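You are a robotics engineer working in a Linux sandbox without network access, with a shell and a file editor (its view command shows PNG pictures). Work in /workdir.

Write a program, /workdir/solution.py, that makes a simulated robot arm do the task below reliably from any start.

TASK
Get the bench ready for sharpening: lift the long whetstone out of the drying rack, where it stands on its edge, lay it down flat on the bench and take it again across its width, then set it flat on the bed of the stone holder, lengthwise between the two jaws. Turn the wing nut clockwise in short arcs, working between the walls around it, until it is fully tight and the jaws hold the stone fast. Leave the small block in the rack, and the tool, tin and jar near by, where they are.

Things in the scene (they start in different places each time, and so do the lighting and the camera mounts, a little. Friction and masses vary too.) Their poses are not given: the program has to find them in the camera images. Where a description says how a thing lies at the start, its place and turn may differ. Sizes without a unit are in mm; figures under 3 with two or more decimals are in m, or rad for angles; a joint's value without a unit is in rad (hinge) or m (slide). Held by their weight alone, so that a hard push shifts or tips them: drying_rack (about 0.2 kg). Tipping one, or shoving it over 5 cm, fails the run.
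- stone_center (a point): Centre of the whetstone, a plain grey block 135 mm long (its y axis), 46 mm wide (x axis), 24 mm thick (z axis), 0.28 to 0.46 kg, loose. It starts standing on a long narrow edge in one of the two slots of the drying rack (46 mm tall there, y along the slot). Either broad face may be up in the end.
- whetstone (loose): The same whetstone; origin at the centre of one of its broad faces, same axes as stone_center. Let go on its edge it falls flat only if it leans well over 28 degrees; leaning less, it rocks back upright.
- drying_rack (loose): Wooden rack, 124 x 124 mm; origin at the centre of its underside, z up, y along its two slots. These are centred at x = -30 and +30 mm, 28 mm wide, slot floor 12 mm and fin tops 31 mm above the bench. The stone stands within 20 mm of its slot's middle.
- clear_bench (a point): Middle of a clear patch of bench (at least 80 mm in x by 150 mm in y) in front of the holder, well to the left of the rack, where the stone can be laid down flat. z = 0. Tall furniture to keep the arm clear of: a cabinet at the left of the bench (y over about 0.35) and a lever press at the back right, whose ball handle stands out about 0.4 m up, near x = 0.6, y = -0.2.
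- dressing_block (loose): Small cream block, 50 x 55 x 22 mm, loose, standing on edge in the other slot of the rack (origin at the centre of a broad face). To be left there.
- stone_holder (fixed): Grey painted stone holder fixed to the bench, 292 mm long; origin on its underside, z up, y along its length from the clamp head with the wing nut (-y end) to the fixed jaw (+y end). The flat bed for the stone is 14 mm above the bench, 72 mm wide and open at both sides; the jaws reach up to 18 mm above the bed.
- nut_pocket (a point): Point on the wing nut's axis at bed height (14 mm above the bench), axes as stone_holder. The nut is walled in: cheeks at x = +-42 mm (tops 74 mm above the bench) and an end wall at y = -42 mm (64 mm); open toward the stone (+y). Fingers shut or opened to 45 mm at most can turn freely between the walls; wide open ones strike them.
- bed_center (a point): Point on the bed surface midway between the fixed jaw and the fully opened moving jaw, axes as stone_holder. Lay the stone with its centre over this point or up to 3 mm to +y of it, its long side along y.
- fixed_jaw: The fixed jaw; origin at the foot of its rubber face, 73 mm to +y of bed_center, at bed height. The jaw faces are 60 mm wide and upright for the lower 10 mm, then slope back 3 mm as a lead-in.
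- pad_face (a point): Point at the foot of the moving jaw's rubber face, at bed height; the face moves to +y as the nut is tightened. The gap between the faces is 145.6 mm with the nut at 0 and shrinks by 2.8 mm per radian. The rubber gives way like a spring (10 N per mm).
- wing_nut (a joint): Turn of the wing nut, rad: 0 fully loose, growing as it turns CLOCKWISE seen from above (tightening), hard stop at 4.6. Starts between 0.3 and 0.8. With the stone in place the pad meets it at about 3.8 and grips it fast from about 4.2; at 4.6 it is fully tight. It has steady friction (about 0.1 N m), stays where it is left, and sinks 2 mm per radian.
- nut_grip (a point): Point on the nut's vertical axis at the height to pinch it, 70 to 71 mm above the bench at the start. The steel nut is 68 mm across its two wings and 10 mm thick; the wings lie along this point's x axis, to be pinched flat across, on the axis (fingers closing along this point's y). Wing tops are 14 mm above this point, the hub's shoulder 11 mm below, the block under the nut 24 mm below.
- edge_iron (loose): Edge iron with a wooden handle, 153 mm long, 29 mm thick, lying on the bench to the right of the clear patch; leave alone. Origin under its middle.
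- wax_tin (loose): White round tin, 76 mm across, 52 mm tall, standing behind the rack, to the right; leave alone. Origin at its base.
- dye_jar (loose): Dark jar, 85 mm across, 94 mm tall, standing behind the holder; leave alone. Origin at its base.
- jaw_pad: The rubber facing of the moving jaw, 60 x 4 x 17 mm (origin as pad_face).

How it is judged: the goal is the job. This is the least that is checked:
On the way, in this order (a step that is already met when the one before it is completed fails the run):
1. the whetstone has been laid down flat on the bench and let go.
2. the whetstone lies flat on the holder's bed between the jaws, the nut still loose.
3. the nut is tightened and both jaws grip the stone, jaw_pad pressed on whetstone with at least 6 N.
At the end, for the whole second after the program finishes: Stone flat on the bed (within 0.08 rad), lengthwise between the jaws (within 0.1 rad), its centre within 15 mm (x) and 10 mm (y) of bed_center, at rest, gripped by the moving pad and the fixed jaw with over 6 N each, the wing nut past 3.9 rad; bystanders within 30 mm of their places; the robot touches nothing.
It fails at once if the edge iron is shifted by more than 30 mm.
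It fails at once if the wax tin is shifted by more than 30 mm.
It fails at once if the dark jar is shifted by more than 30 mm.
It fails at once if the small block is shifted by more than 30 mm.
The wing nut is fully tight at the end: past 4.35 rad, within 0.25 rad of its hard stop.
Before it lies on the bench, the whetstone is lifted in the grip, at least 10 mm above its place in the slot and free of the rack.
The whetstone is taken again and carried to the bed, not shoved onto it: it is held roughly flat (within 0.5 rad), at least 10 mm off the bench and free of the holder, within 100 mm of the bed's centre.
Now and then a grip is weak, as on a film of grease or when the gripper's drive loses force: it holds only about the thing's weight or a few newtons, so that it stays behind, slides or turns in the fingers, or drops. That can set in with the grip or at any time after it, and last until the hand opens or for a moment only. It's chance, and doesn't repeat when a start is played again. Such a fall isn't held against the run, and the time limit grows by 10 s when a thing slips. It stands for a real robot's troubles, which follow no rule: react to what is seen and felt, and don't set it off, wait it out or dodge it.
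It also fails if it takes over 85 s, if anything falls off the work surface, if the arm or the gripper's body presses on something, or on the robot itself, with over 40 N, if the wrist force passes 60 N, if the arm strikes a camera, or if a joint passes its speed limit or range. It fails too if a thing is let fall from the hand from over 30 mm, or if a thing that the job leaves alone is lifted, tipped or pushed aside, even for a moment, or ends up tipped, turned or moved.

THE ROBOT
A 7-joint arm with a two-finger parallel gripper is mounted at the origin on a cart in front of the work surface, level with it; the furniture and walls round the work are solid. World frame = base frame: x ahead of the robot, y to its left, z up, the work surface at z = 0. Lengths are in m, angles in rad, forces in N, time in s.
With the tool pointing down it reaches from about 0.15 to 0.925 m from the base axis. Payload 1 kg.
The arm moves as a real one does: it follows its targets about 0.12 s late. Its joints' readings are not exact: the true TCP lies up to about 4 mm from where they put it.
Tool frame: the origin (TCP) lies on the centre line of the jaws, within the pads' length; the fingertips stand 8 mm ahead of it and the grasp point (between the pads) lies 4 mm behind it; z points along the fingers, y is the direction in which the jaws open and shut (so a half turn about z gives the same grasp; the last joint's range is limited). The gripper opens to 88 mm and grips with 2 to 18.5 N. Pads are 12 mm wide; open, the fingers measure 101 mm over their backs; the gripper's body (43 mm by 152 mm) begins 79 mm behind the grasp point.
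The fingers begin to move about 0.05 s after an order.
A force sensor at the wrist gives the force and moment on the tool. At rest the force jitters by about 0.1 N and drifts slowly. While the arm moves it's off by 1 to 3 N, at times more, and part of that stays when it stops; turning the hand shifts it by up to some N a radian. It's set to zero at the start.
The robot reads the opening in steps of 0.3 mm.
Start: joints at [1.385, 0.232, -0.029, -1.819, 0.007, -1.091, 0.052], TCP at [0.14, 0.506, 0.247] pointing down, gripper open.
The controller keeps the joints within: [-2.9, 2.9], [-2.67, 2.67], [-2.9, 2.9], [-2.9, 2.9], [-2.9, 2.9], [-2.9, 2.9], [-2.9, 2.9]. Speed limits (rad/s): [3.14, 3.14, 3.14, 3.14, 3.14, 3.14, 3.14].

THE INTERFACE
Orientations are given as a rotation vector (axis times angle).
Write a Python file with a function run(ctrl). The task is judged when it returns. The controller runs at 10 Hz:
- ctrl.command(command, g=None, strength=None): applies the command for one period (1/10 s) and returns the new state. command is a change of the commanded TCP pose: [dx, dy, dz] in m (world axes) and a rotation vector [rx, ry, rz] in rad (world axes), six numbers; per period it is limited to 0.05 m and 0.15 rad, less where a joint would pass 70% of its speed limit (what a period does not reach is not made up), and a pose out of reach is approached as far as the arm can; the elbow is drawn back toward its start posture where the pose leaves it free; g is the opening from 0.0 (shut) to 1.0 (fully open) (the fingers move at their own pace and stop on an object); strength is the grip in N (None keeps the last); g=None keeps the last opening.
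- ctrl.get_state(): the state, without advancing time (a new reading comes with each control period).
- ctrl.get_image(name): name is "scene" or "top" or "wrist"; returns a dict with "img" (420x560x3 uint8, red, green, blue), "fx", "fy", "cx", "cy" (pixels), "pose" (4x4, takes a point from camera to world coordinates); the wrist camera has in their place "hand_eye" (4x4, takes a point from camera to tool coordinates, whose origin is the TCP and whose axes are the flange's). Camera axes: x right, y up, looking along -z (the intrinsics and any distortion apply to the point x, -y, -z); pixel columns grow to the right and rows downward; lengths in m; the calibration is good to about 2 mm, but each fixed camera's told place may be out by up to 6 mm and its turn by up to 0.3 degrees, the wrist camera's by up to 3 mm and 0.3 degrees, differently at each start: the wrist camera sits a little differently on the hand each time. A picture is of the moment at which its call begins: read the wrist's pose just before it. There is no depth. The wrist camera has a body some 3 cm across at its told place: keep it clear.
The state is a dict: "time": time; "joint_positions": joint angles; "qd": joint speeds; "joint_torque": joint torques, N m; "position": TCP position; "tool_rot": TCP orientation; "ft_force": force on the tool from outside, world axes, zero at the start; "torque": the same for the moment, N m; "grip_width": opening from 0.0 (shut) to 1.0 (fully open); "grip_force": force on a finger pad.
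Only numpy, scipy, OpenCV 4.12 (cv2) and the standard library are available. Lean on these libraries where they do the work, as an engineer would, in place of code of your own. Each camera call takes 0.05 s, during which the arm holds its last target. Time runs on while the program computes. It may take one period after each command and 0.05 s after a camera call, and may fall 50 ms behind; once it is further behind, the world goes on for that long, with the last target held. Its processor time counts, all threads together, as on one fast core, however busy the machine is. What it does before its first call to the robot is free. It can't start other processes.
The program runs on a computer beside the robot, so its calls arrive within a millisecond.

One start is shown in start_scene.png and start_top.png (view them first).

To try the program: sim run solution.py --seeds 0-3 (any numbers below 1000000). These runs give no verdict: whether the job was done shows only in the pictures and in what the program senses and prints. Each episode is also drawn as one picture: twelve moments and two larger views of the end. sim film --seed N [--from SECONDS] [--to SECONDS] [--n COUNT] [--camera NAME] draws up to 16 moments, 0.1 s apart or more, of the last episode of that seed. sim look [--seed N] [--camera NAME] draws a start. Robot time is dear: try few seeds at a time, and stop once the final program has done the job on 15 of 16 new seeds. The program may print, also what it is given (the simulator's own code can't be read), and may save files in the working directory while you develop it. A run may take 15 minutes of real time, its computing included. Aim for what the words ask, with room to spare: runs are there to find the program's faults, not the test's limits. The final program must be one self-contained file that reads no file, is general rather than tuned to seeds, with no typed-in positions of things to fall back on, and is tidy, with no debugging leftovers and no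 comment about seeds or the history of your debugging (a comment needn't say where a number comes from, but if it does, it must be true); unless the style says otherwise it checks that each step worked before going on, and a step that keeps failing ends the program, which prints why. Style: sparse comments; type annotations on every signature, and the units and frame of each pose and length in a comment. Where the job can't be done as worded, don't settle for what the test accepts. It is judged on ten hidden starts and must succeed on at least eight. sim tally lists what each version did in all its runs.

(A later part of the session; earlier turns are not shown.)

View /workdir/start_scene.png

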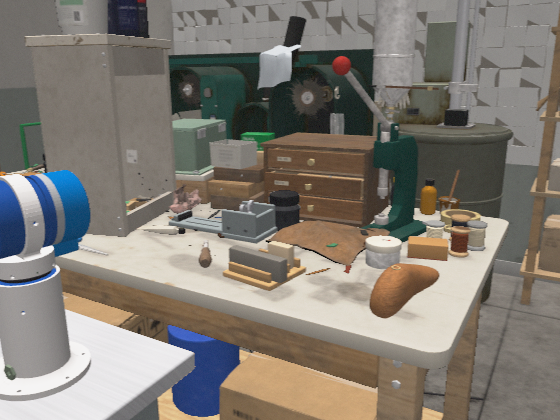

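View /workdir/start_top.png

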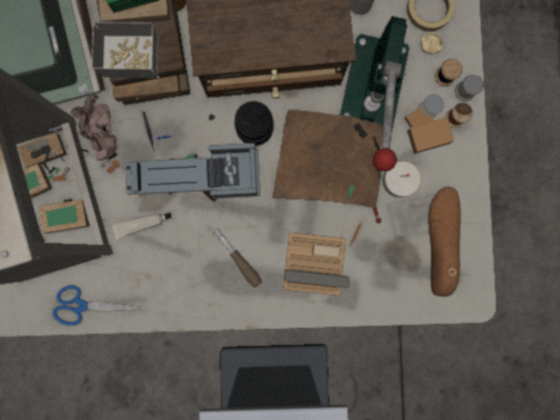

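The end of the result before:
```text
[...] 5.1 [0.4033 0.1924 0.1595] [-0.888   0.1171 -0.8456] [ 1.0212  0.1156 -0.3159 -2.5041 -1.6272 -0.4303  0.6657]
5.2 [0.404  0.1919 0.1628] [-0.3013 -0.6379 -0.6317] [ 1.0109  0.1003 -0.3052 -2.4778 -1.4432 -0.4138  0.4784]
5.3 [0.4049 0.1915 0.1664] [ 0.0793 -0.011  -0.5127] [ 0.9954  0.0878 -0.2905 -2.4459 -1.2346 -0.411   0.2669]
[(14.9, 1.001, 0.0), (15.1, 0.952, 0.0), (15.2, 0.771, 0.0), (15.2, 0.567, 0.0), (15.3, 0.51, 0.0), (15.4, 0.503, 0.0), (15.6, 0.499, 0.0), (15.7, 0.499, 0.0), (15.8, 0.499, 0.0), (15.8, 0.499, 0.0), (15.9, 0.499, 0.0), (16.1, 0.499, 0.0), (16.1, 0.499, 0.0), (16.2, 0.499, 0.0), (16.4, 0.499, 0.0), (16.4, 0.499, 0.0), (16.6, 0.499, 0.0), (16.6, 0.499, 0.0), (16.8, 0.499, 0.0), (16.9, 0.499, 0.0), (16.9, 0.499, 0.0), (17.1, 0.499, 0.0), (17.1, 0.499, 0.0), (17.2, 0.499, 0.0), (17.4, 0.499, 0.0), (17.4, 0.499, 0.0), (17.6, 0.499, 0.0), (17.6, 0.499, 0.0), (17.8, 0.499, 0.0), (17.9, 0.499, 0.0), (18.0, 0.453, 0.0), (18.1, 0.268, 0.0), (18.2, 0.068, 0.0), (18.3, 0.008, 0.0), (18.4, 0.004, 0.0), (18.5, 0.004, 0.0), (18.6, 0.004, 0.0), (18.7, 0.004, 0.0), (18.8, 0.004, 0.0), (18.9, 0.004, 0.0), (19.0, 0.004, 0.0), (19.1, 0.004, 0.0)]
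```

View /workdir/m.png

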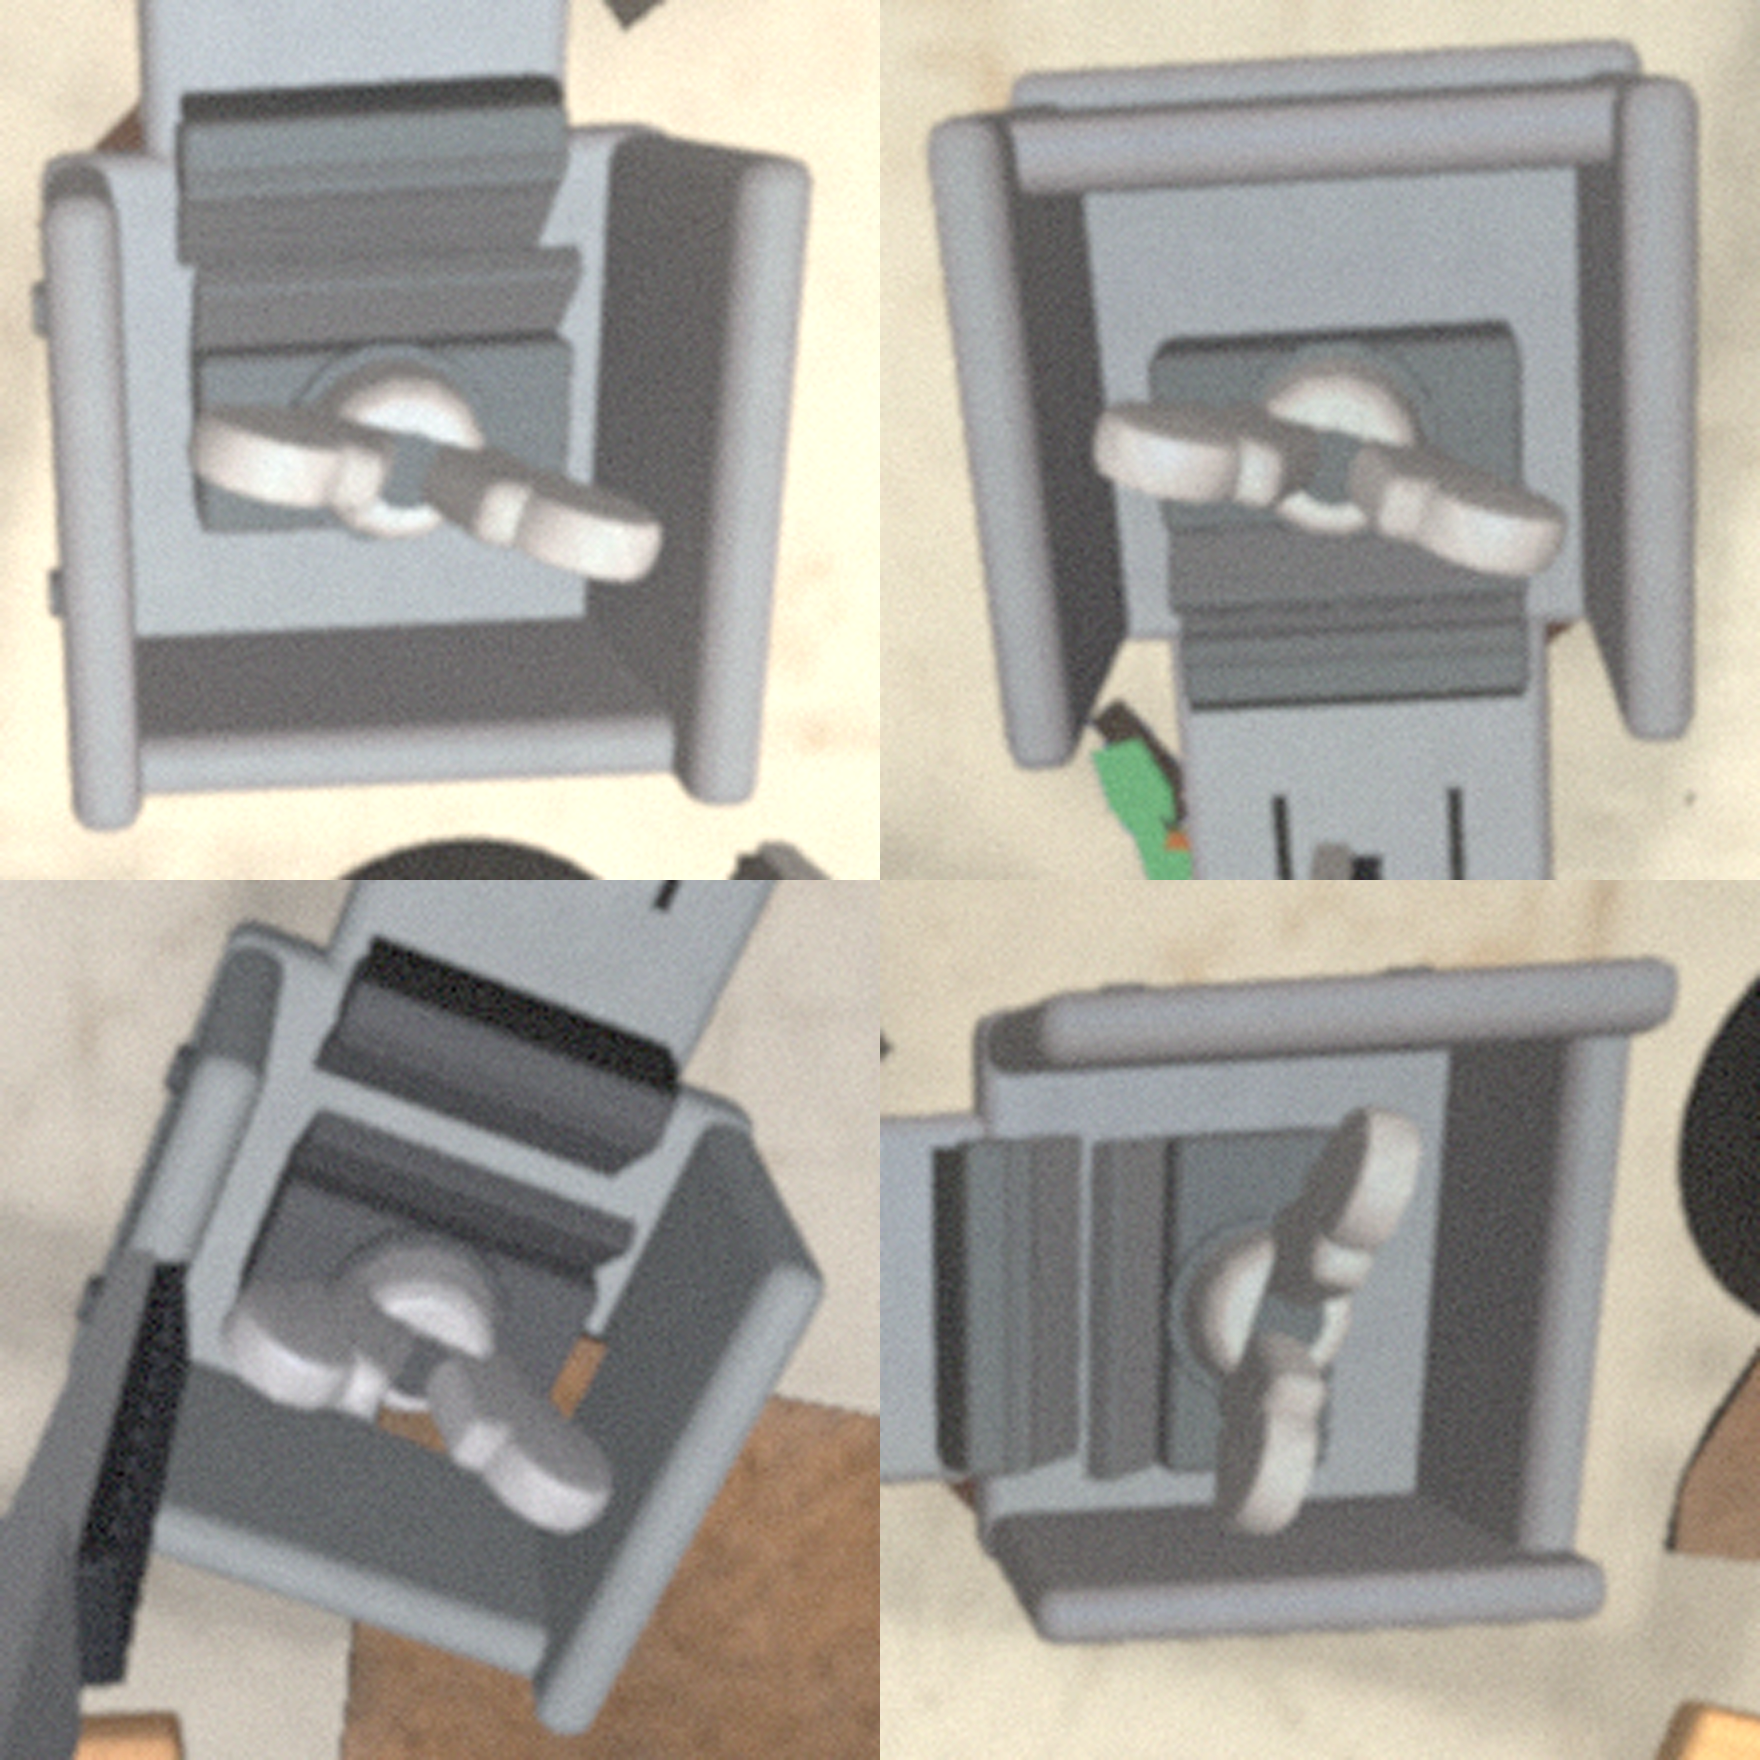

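```bash
cd /workdir; cat > dv.py <<'E'
import numpy as np,pickle,glob,cv2
from scipy.spatial.transform import Rotation as Rot
np.set_printoptions(precision=4,suppress=True,linewidth=150)
def camT(st,im):
    if 'pose' in im: return np.array(im['pose'])
    T=np.eye(4);T[:3,:3]=Rot.from_rotvec(st['tool_rot']).as_matrix();T[:3,3]=st['position'];return T@im['hand_eye']
def proj(st,im,P):
    T=camT(st,im);c=(P-T[:3,3])@T[:3,:3]
    return np.stack([im['cx']+im['fx']*c[...,0]/-c[...,2],im['cy']+im['fy']*c[...,1]/c[...,2]],-1)
def back(st,im,uv,z):
    T=camT(st,im);d=T[:3,:3]@[(uv[0]-im['cx'])/im['fx'],-(uv[1]-im['cy'])/im['fy'],-1]
    return T[:3,3]+d*(z-T[2,3])/d[2]
def ortho(st,im,o,yaw,z,xr,yr,res):
    xs=np.arange(xr[0],xr[1],res);ys=np.arange(yr[0],yr[1],res)
    X,Y=np.meshgrid(xs,ys,indexing='ij');c,s=np.cos(yaw),np.sin(yaw)
    P=np.stack([o[0]+c*X-s*Y,o[1]+s*X+c*Y,X*0+z],-1);uv=proj(st,im,P).astype('f4')
    return cv2.remap(im['img'][:,:,::-1],uv[...,0],uv[...,1],cv2.INTER_CUBIC)
E
cat > t.py <<'E'
from dv import *
fs=sorted(glob.glob('d/q_*'))
b=pickle.load(open(fs[1],'rb'))[1]
g=lambda L,t:[i[2:] for i in L if i[0]==t and i[1]=='wrist'][0]
st,im=g(b,'bed')
p=np.array([back(st,im,u,.014) for u in [(325,69),(380,65),(329,227),(377,225)]]);print(p)
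o=p.mean(0);d=p[:2].mean(0)-p[2:].mean(0);yaw=np.arctan2(d[1],d[0])-np.pi/2;print(o,yaw,np.linalg.norm(d))
res=0.0002
for nm,z,tags in [('m0',.014,['bed','h0','h1']),('m1',.072,['nut','h0','h1'])]:
  rows=[]
  for t in tags:
    I=cv2.convertScaleAbs(ortho(*g(b,t),o,yaw,z,(-.06,.06),(-.22,.12),res),alpha=1.5)
    for y in range(-220,120,10):
        u=int((y+220)/1000/res);cv2.line(I,(u,0),(u,25),(0,0,255));cv2.line(I,(u,290),(u,310),(0,0,255));cv2.putText(I,str(y),(u-12,40),0,.4,(0,0,255))
    for x in range(-60,60,10):
        v=int((x+60)/1000/res);cv2.line(I,(0,v),(25,v),(0,0,255));cv2.putText(I,str(x),(28,v+4),0,.4,(0,0,255))
    rows.append(I)
  cv2.imwrite(nm+'.png',np.vstack(rows))
E
python3 t.py
```

View /workdir/m0.png

View /workdir/m1.png

```text
[[0.6283 0.2714 0.014 ]
 [0.6623 0.2736 0.014 ]
 [0.6342 0.1656 0.014 ]
 [0.6678 0.1671 0.014 ]]
[0.6482 0.2194 0.014 ] 0.053678953587644296 0.10628749660934918
```

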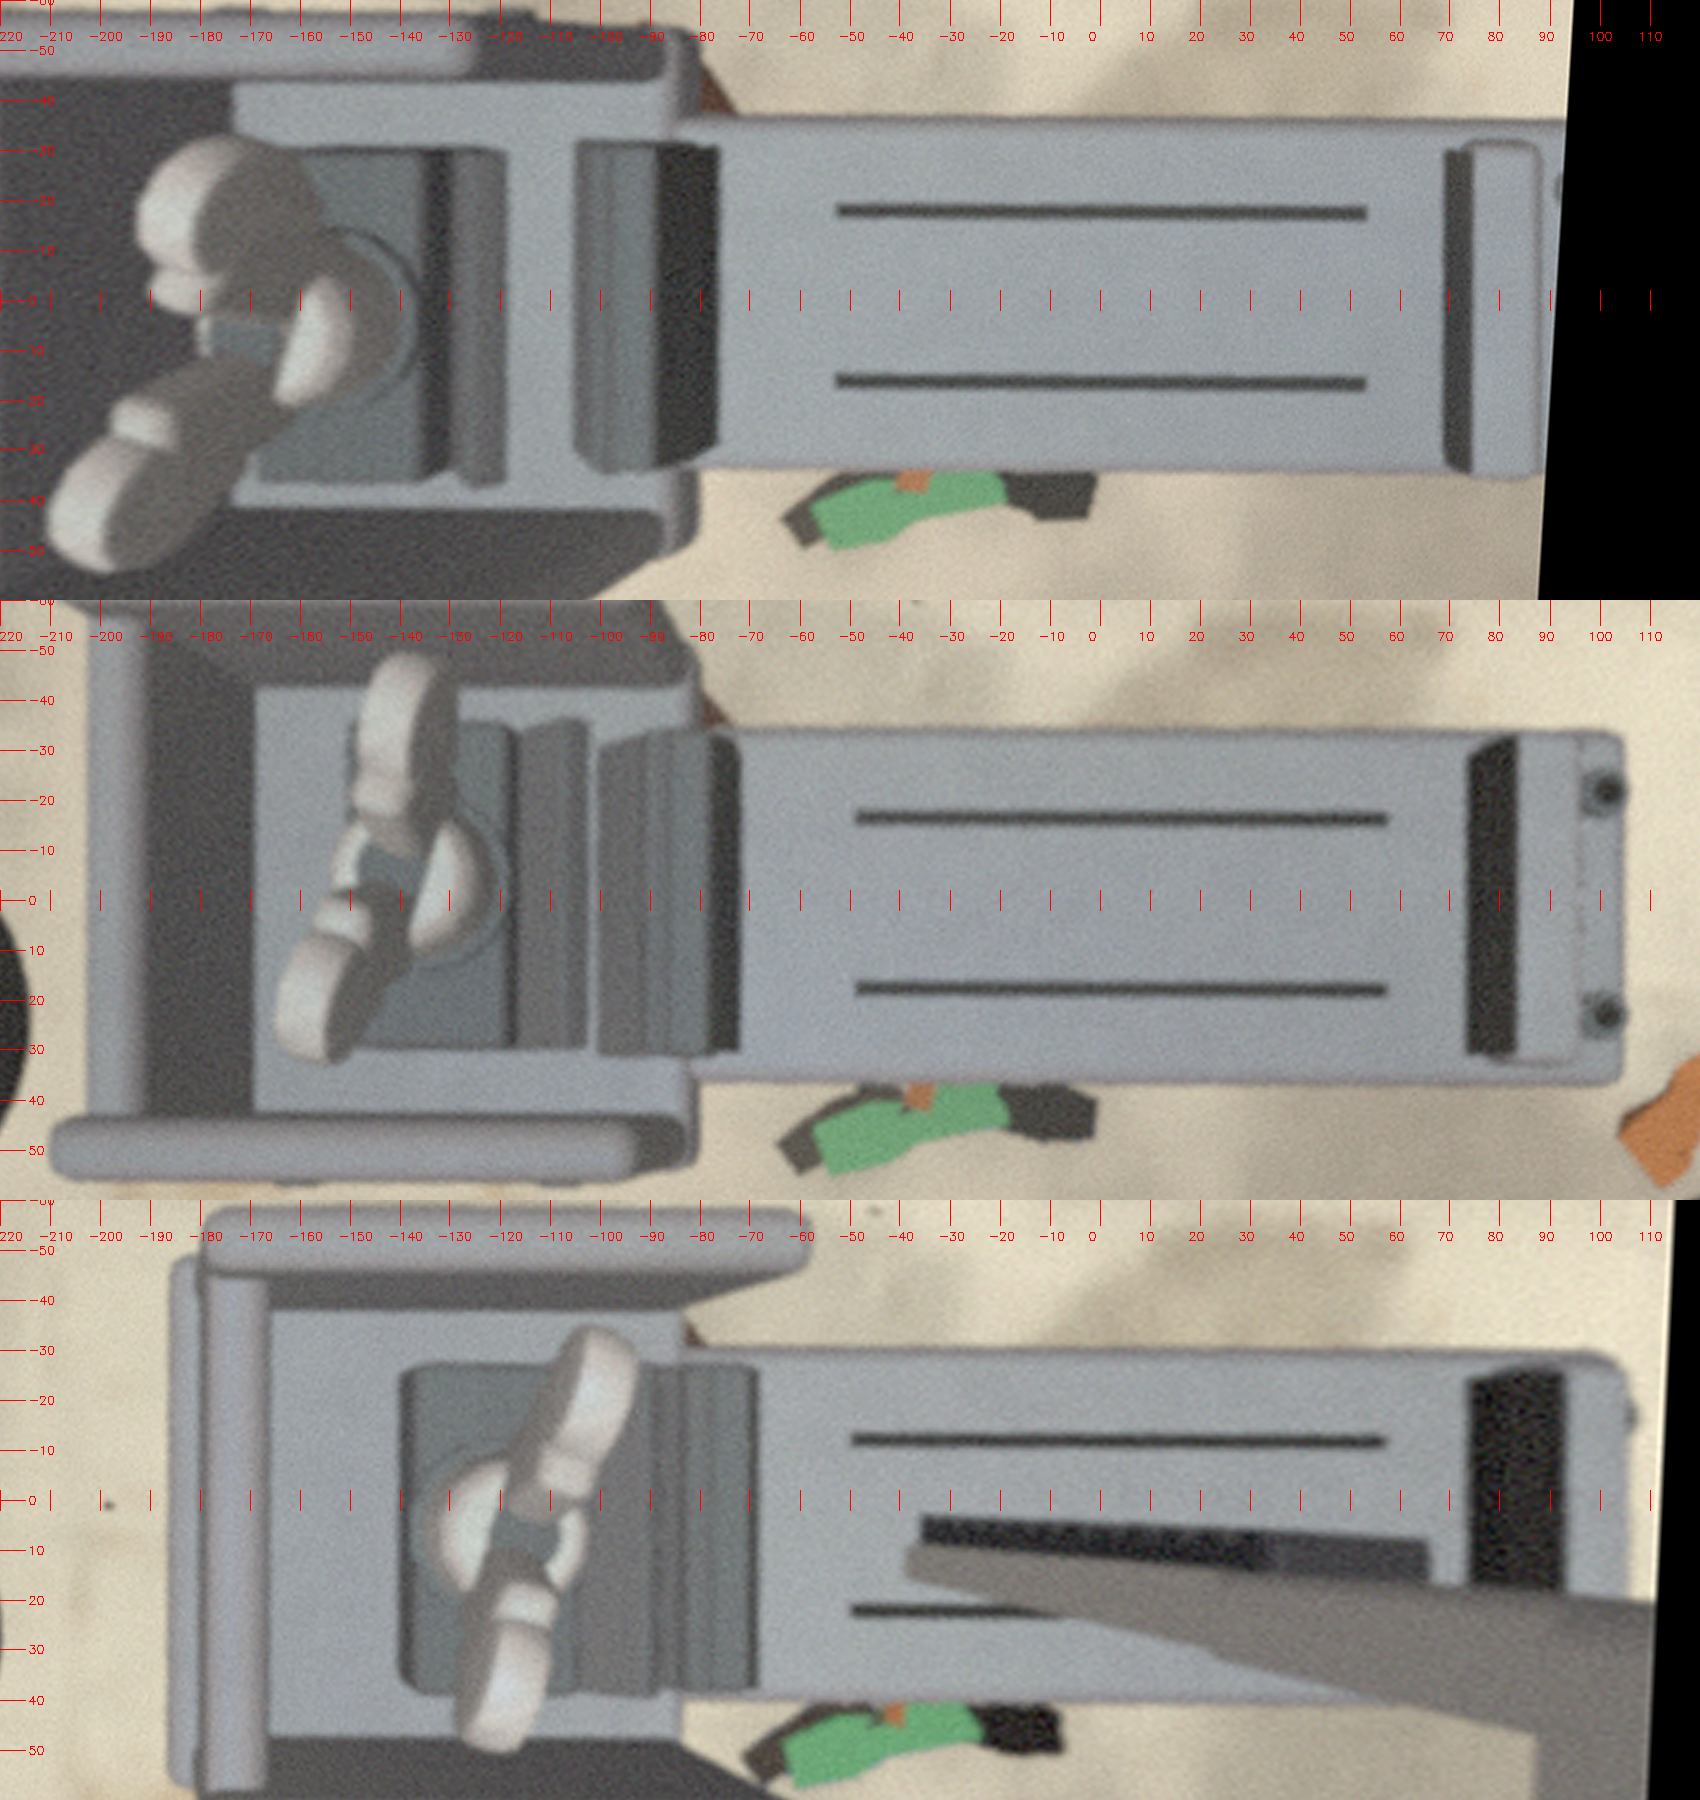

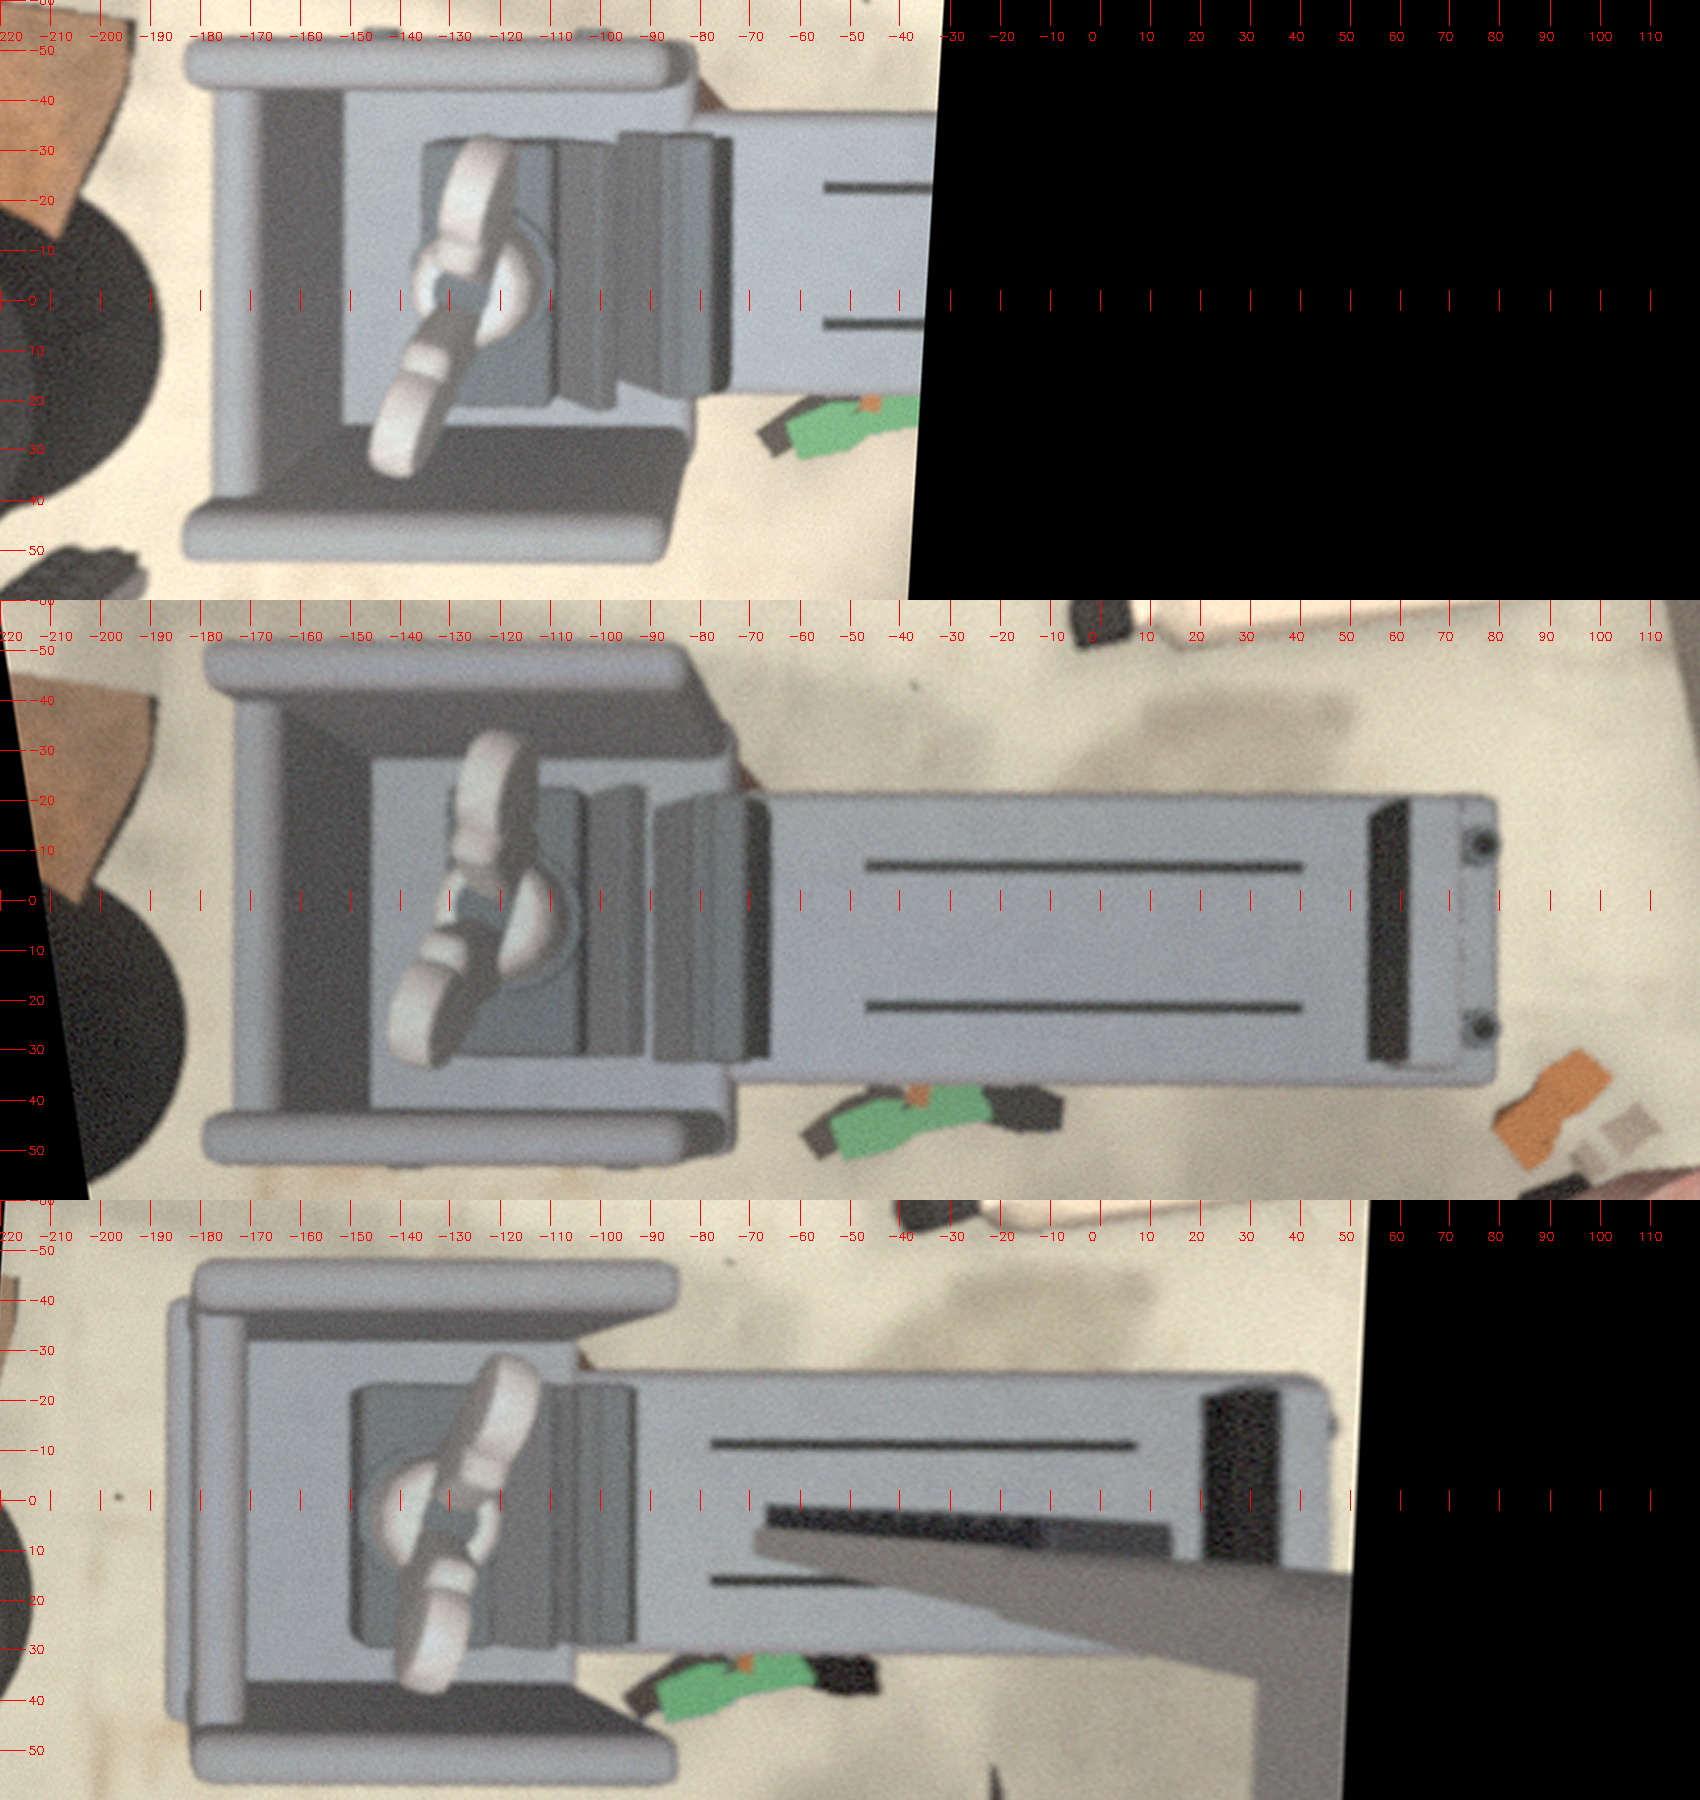

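```bash
cd /workdir; cat > t.py <<'E'
from dv import *
fs=sorted(glob.glob('d/q_*'))
g=lambda L,t:[i[2:] for i in L if i[0]==t and i[1]=='wrist'][0]
rows=[]
for f in fs:
    b=pickle.load(open(f,'rb'))[1]
    st,im=g(b,'h0');print(im['hand_eye'],im['fx'],im['cx'],im['cy'],st['grip_width'])
    I=cv2.resize(cv2.convertScaleAbs(im['img'][250:420,160:560,::-1],alpha=2),None,fx=4.5,fy=4.5,interpolation=cv2.INTER_CUBIC)
    im2=dict(im,pose=im['hand_eye'])
    for y in (-.044,.044):
      for x in (-.006,.006):
        for z in (.008,-.016):
            u=(proj(st,im2,np.array([x,y,z]))-[160,250]+.5)*4.5
            cv2.circle(I,tuple(u.astype(int)),3,(0,0,255),-1)
    rows.append(I)
cv2.imwrite('m0.png',np.vstack(rows))
E
python3 t.py; for s in $(seq 4 19); do sim look --seed $s --camera top >/dev/null; done; python3 -c "
import cv2,numpy as np
c=[cv2.resize(cv2.imread(f'pics/look_{i}.png')[90:340,70:450],None,fx=1.3,fy=1.3,interpolation=cv2.INTER_CUBIC) for i in range(6,22)]
cv2.imwrite('m.png',np.vstack([np.hstack(c[k:k+4]) for k in range(0,16,4)]))"
```

View /workdir/m0.png

View /workdir/m.png

```text
[[ 0.0015  0.9597  0.281   0.0751]
 [ 1.     -0.0017  0.0004 -0.0249]
 [ 0.0008  0.281  -0.9597 -0.1389]
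 [ 0.      0.      0.      1.    ]] 405.5679748947622 282.25645013629224 203.99782765642638 1.0014185201997277
[[ 0.0015  0.9597  0.281   0.0751]
 [ 1.     -0.0017  0.0004 -0.0249]
 [ 0.0008  0.281  -0.9597 -0.1389]
 [ 0.      0.      0.      1.    ]] 405.5679748947622 282.25645013629224 203.99782765642638 1.0014185201997277
```

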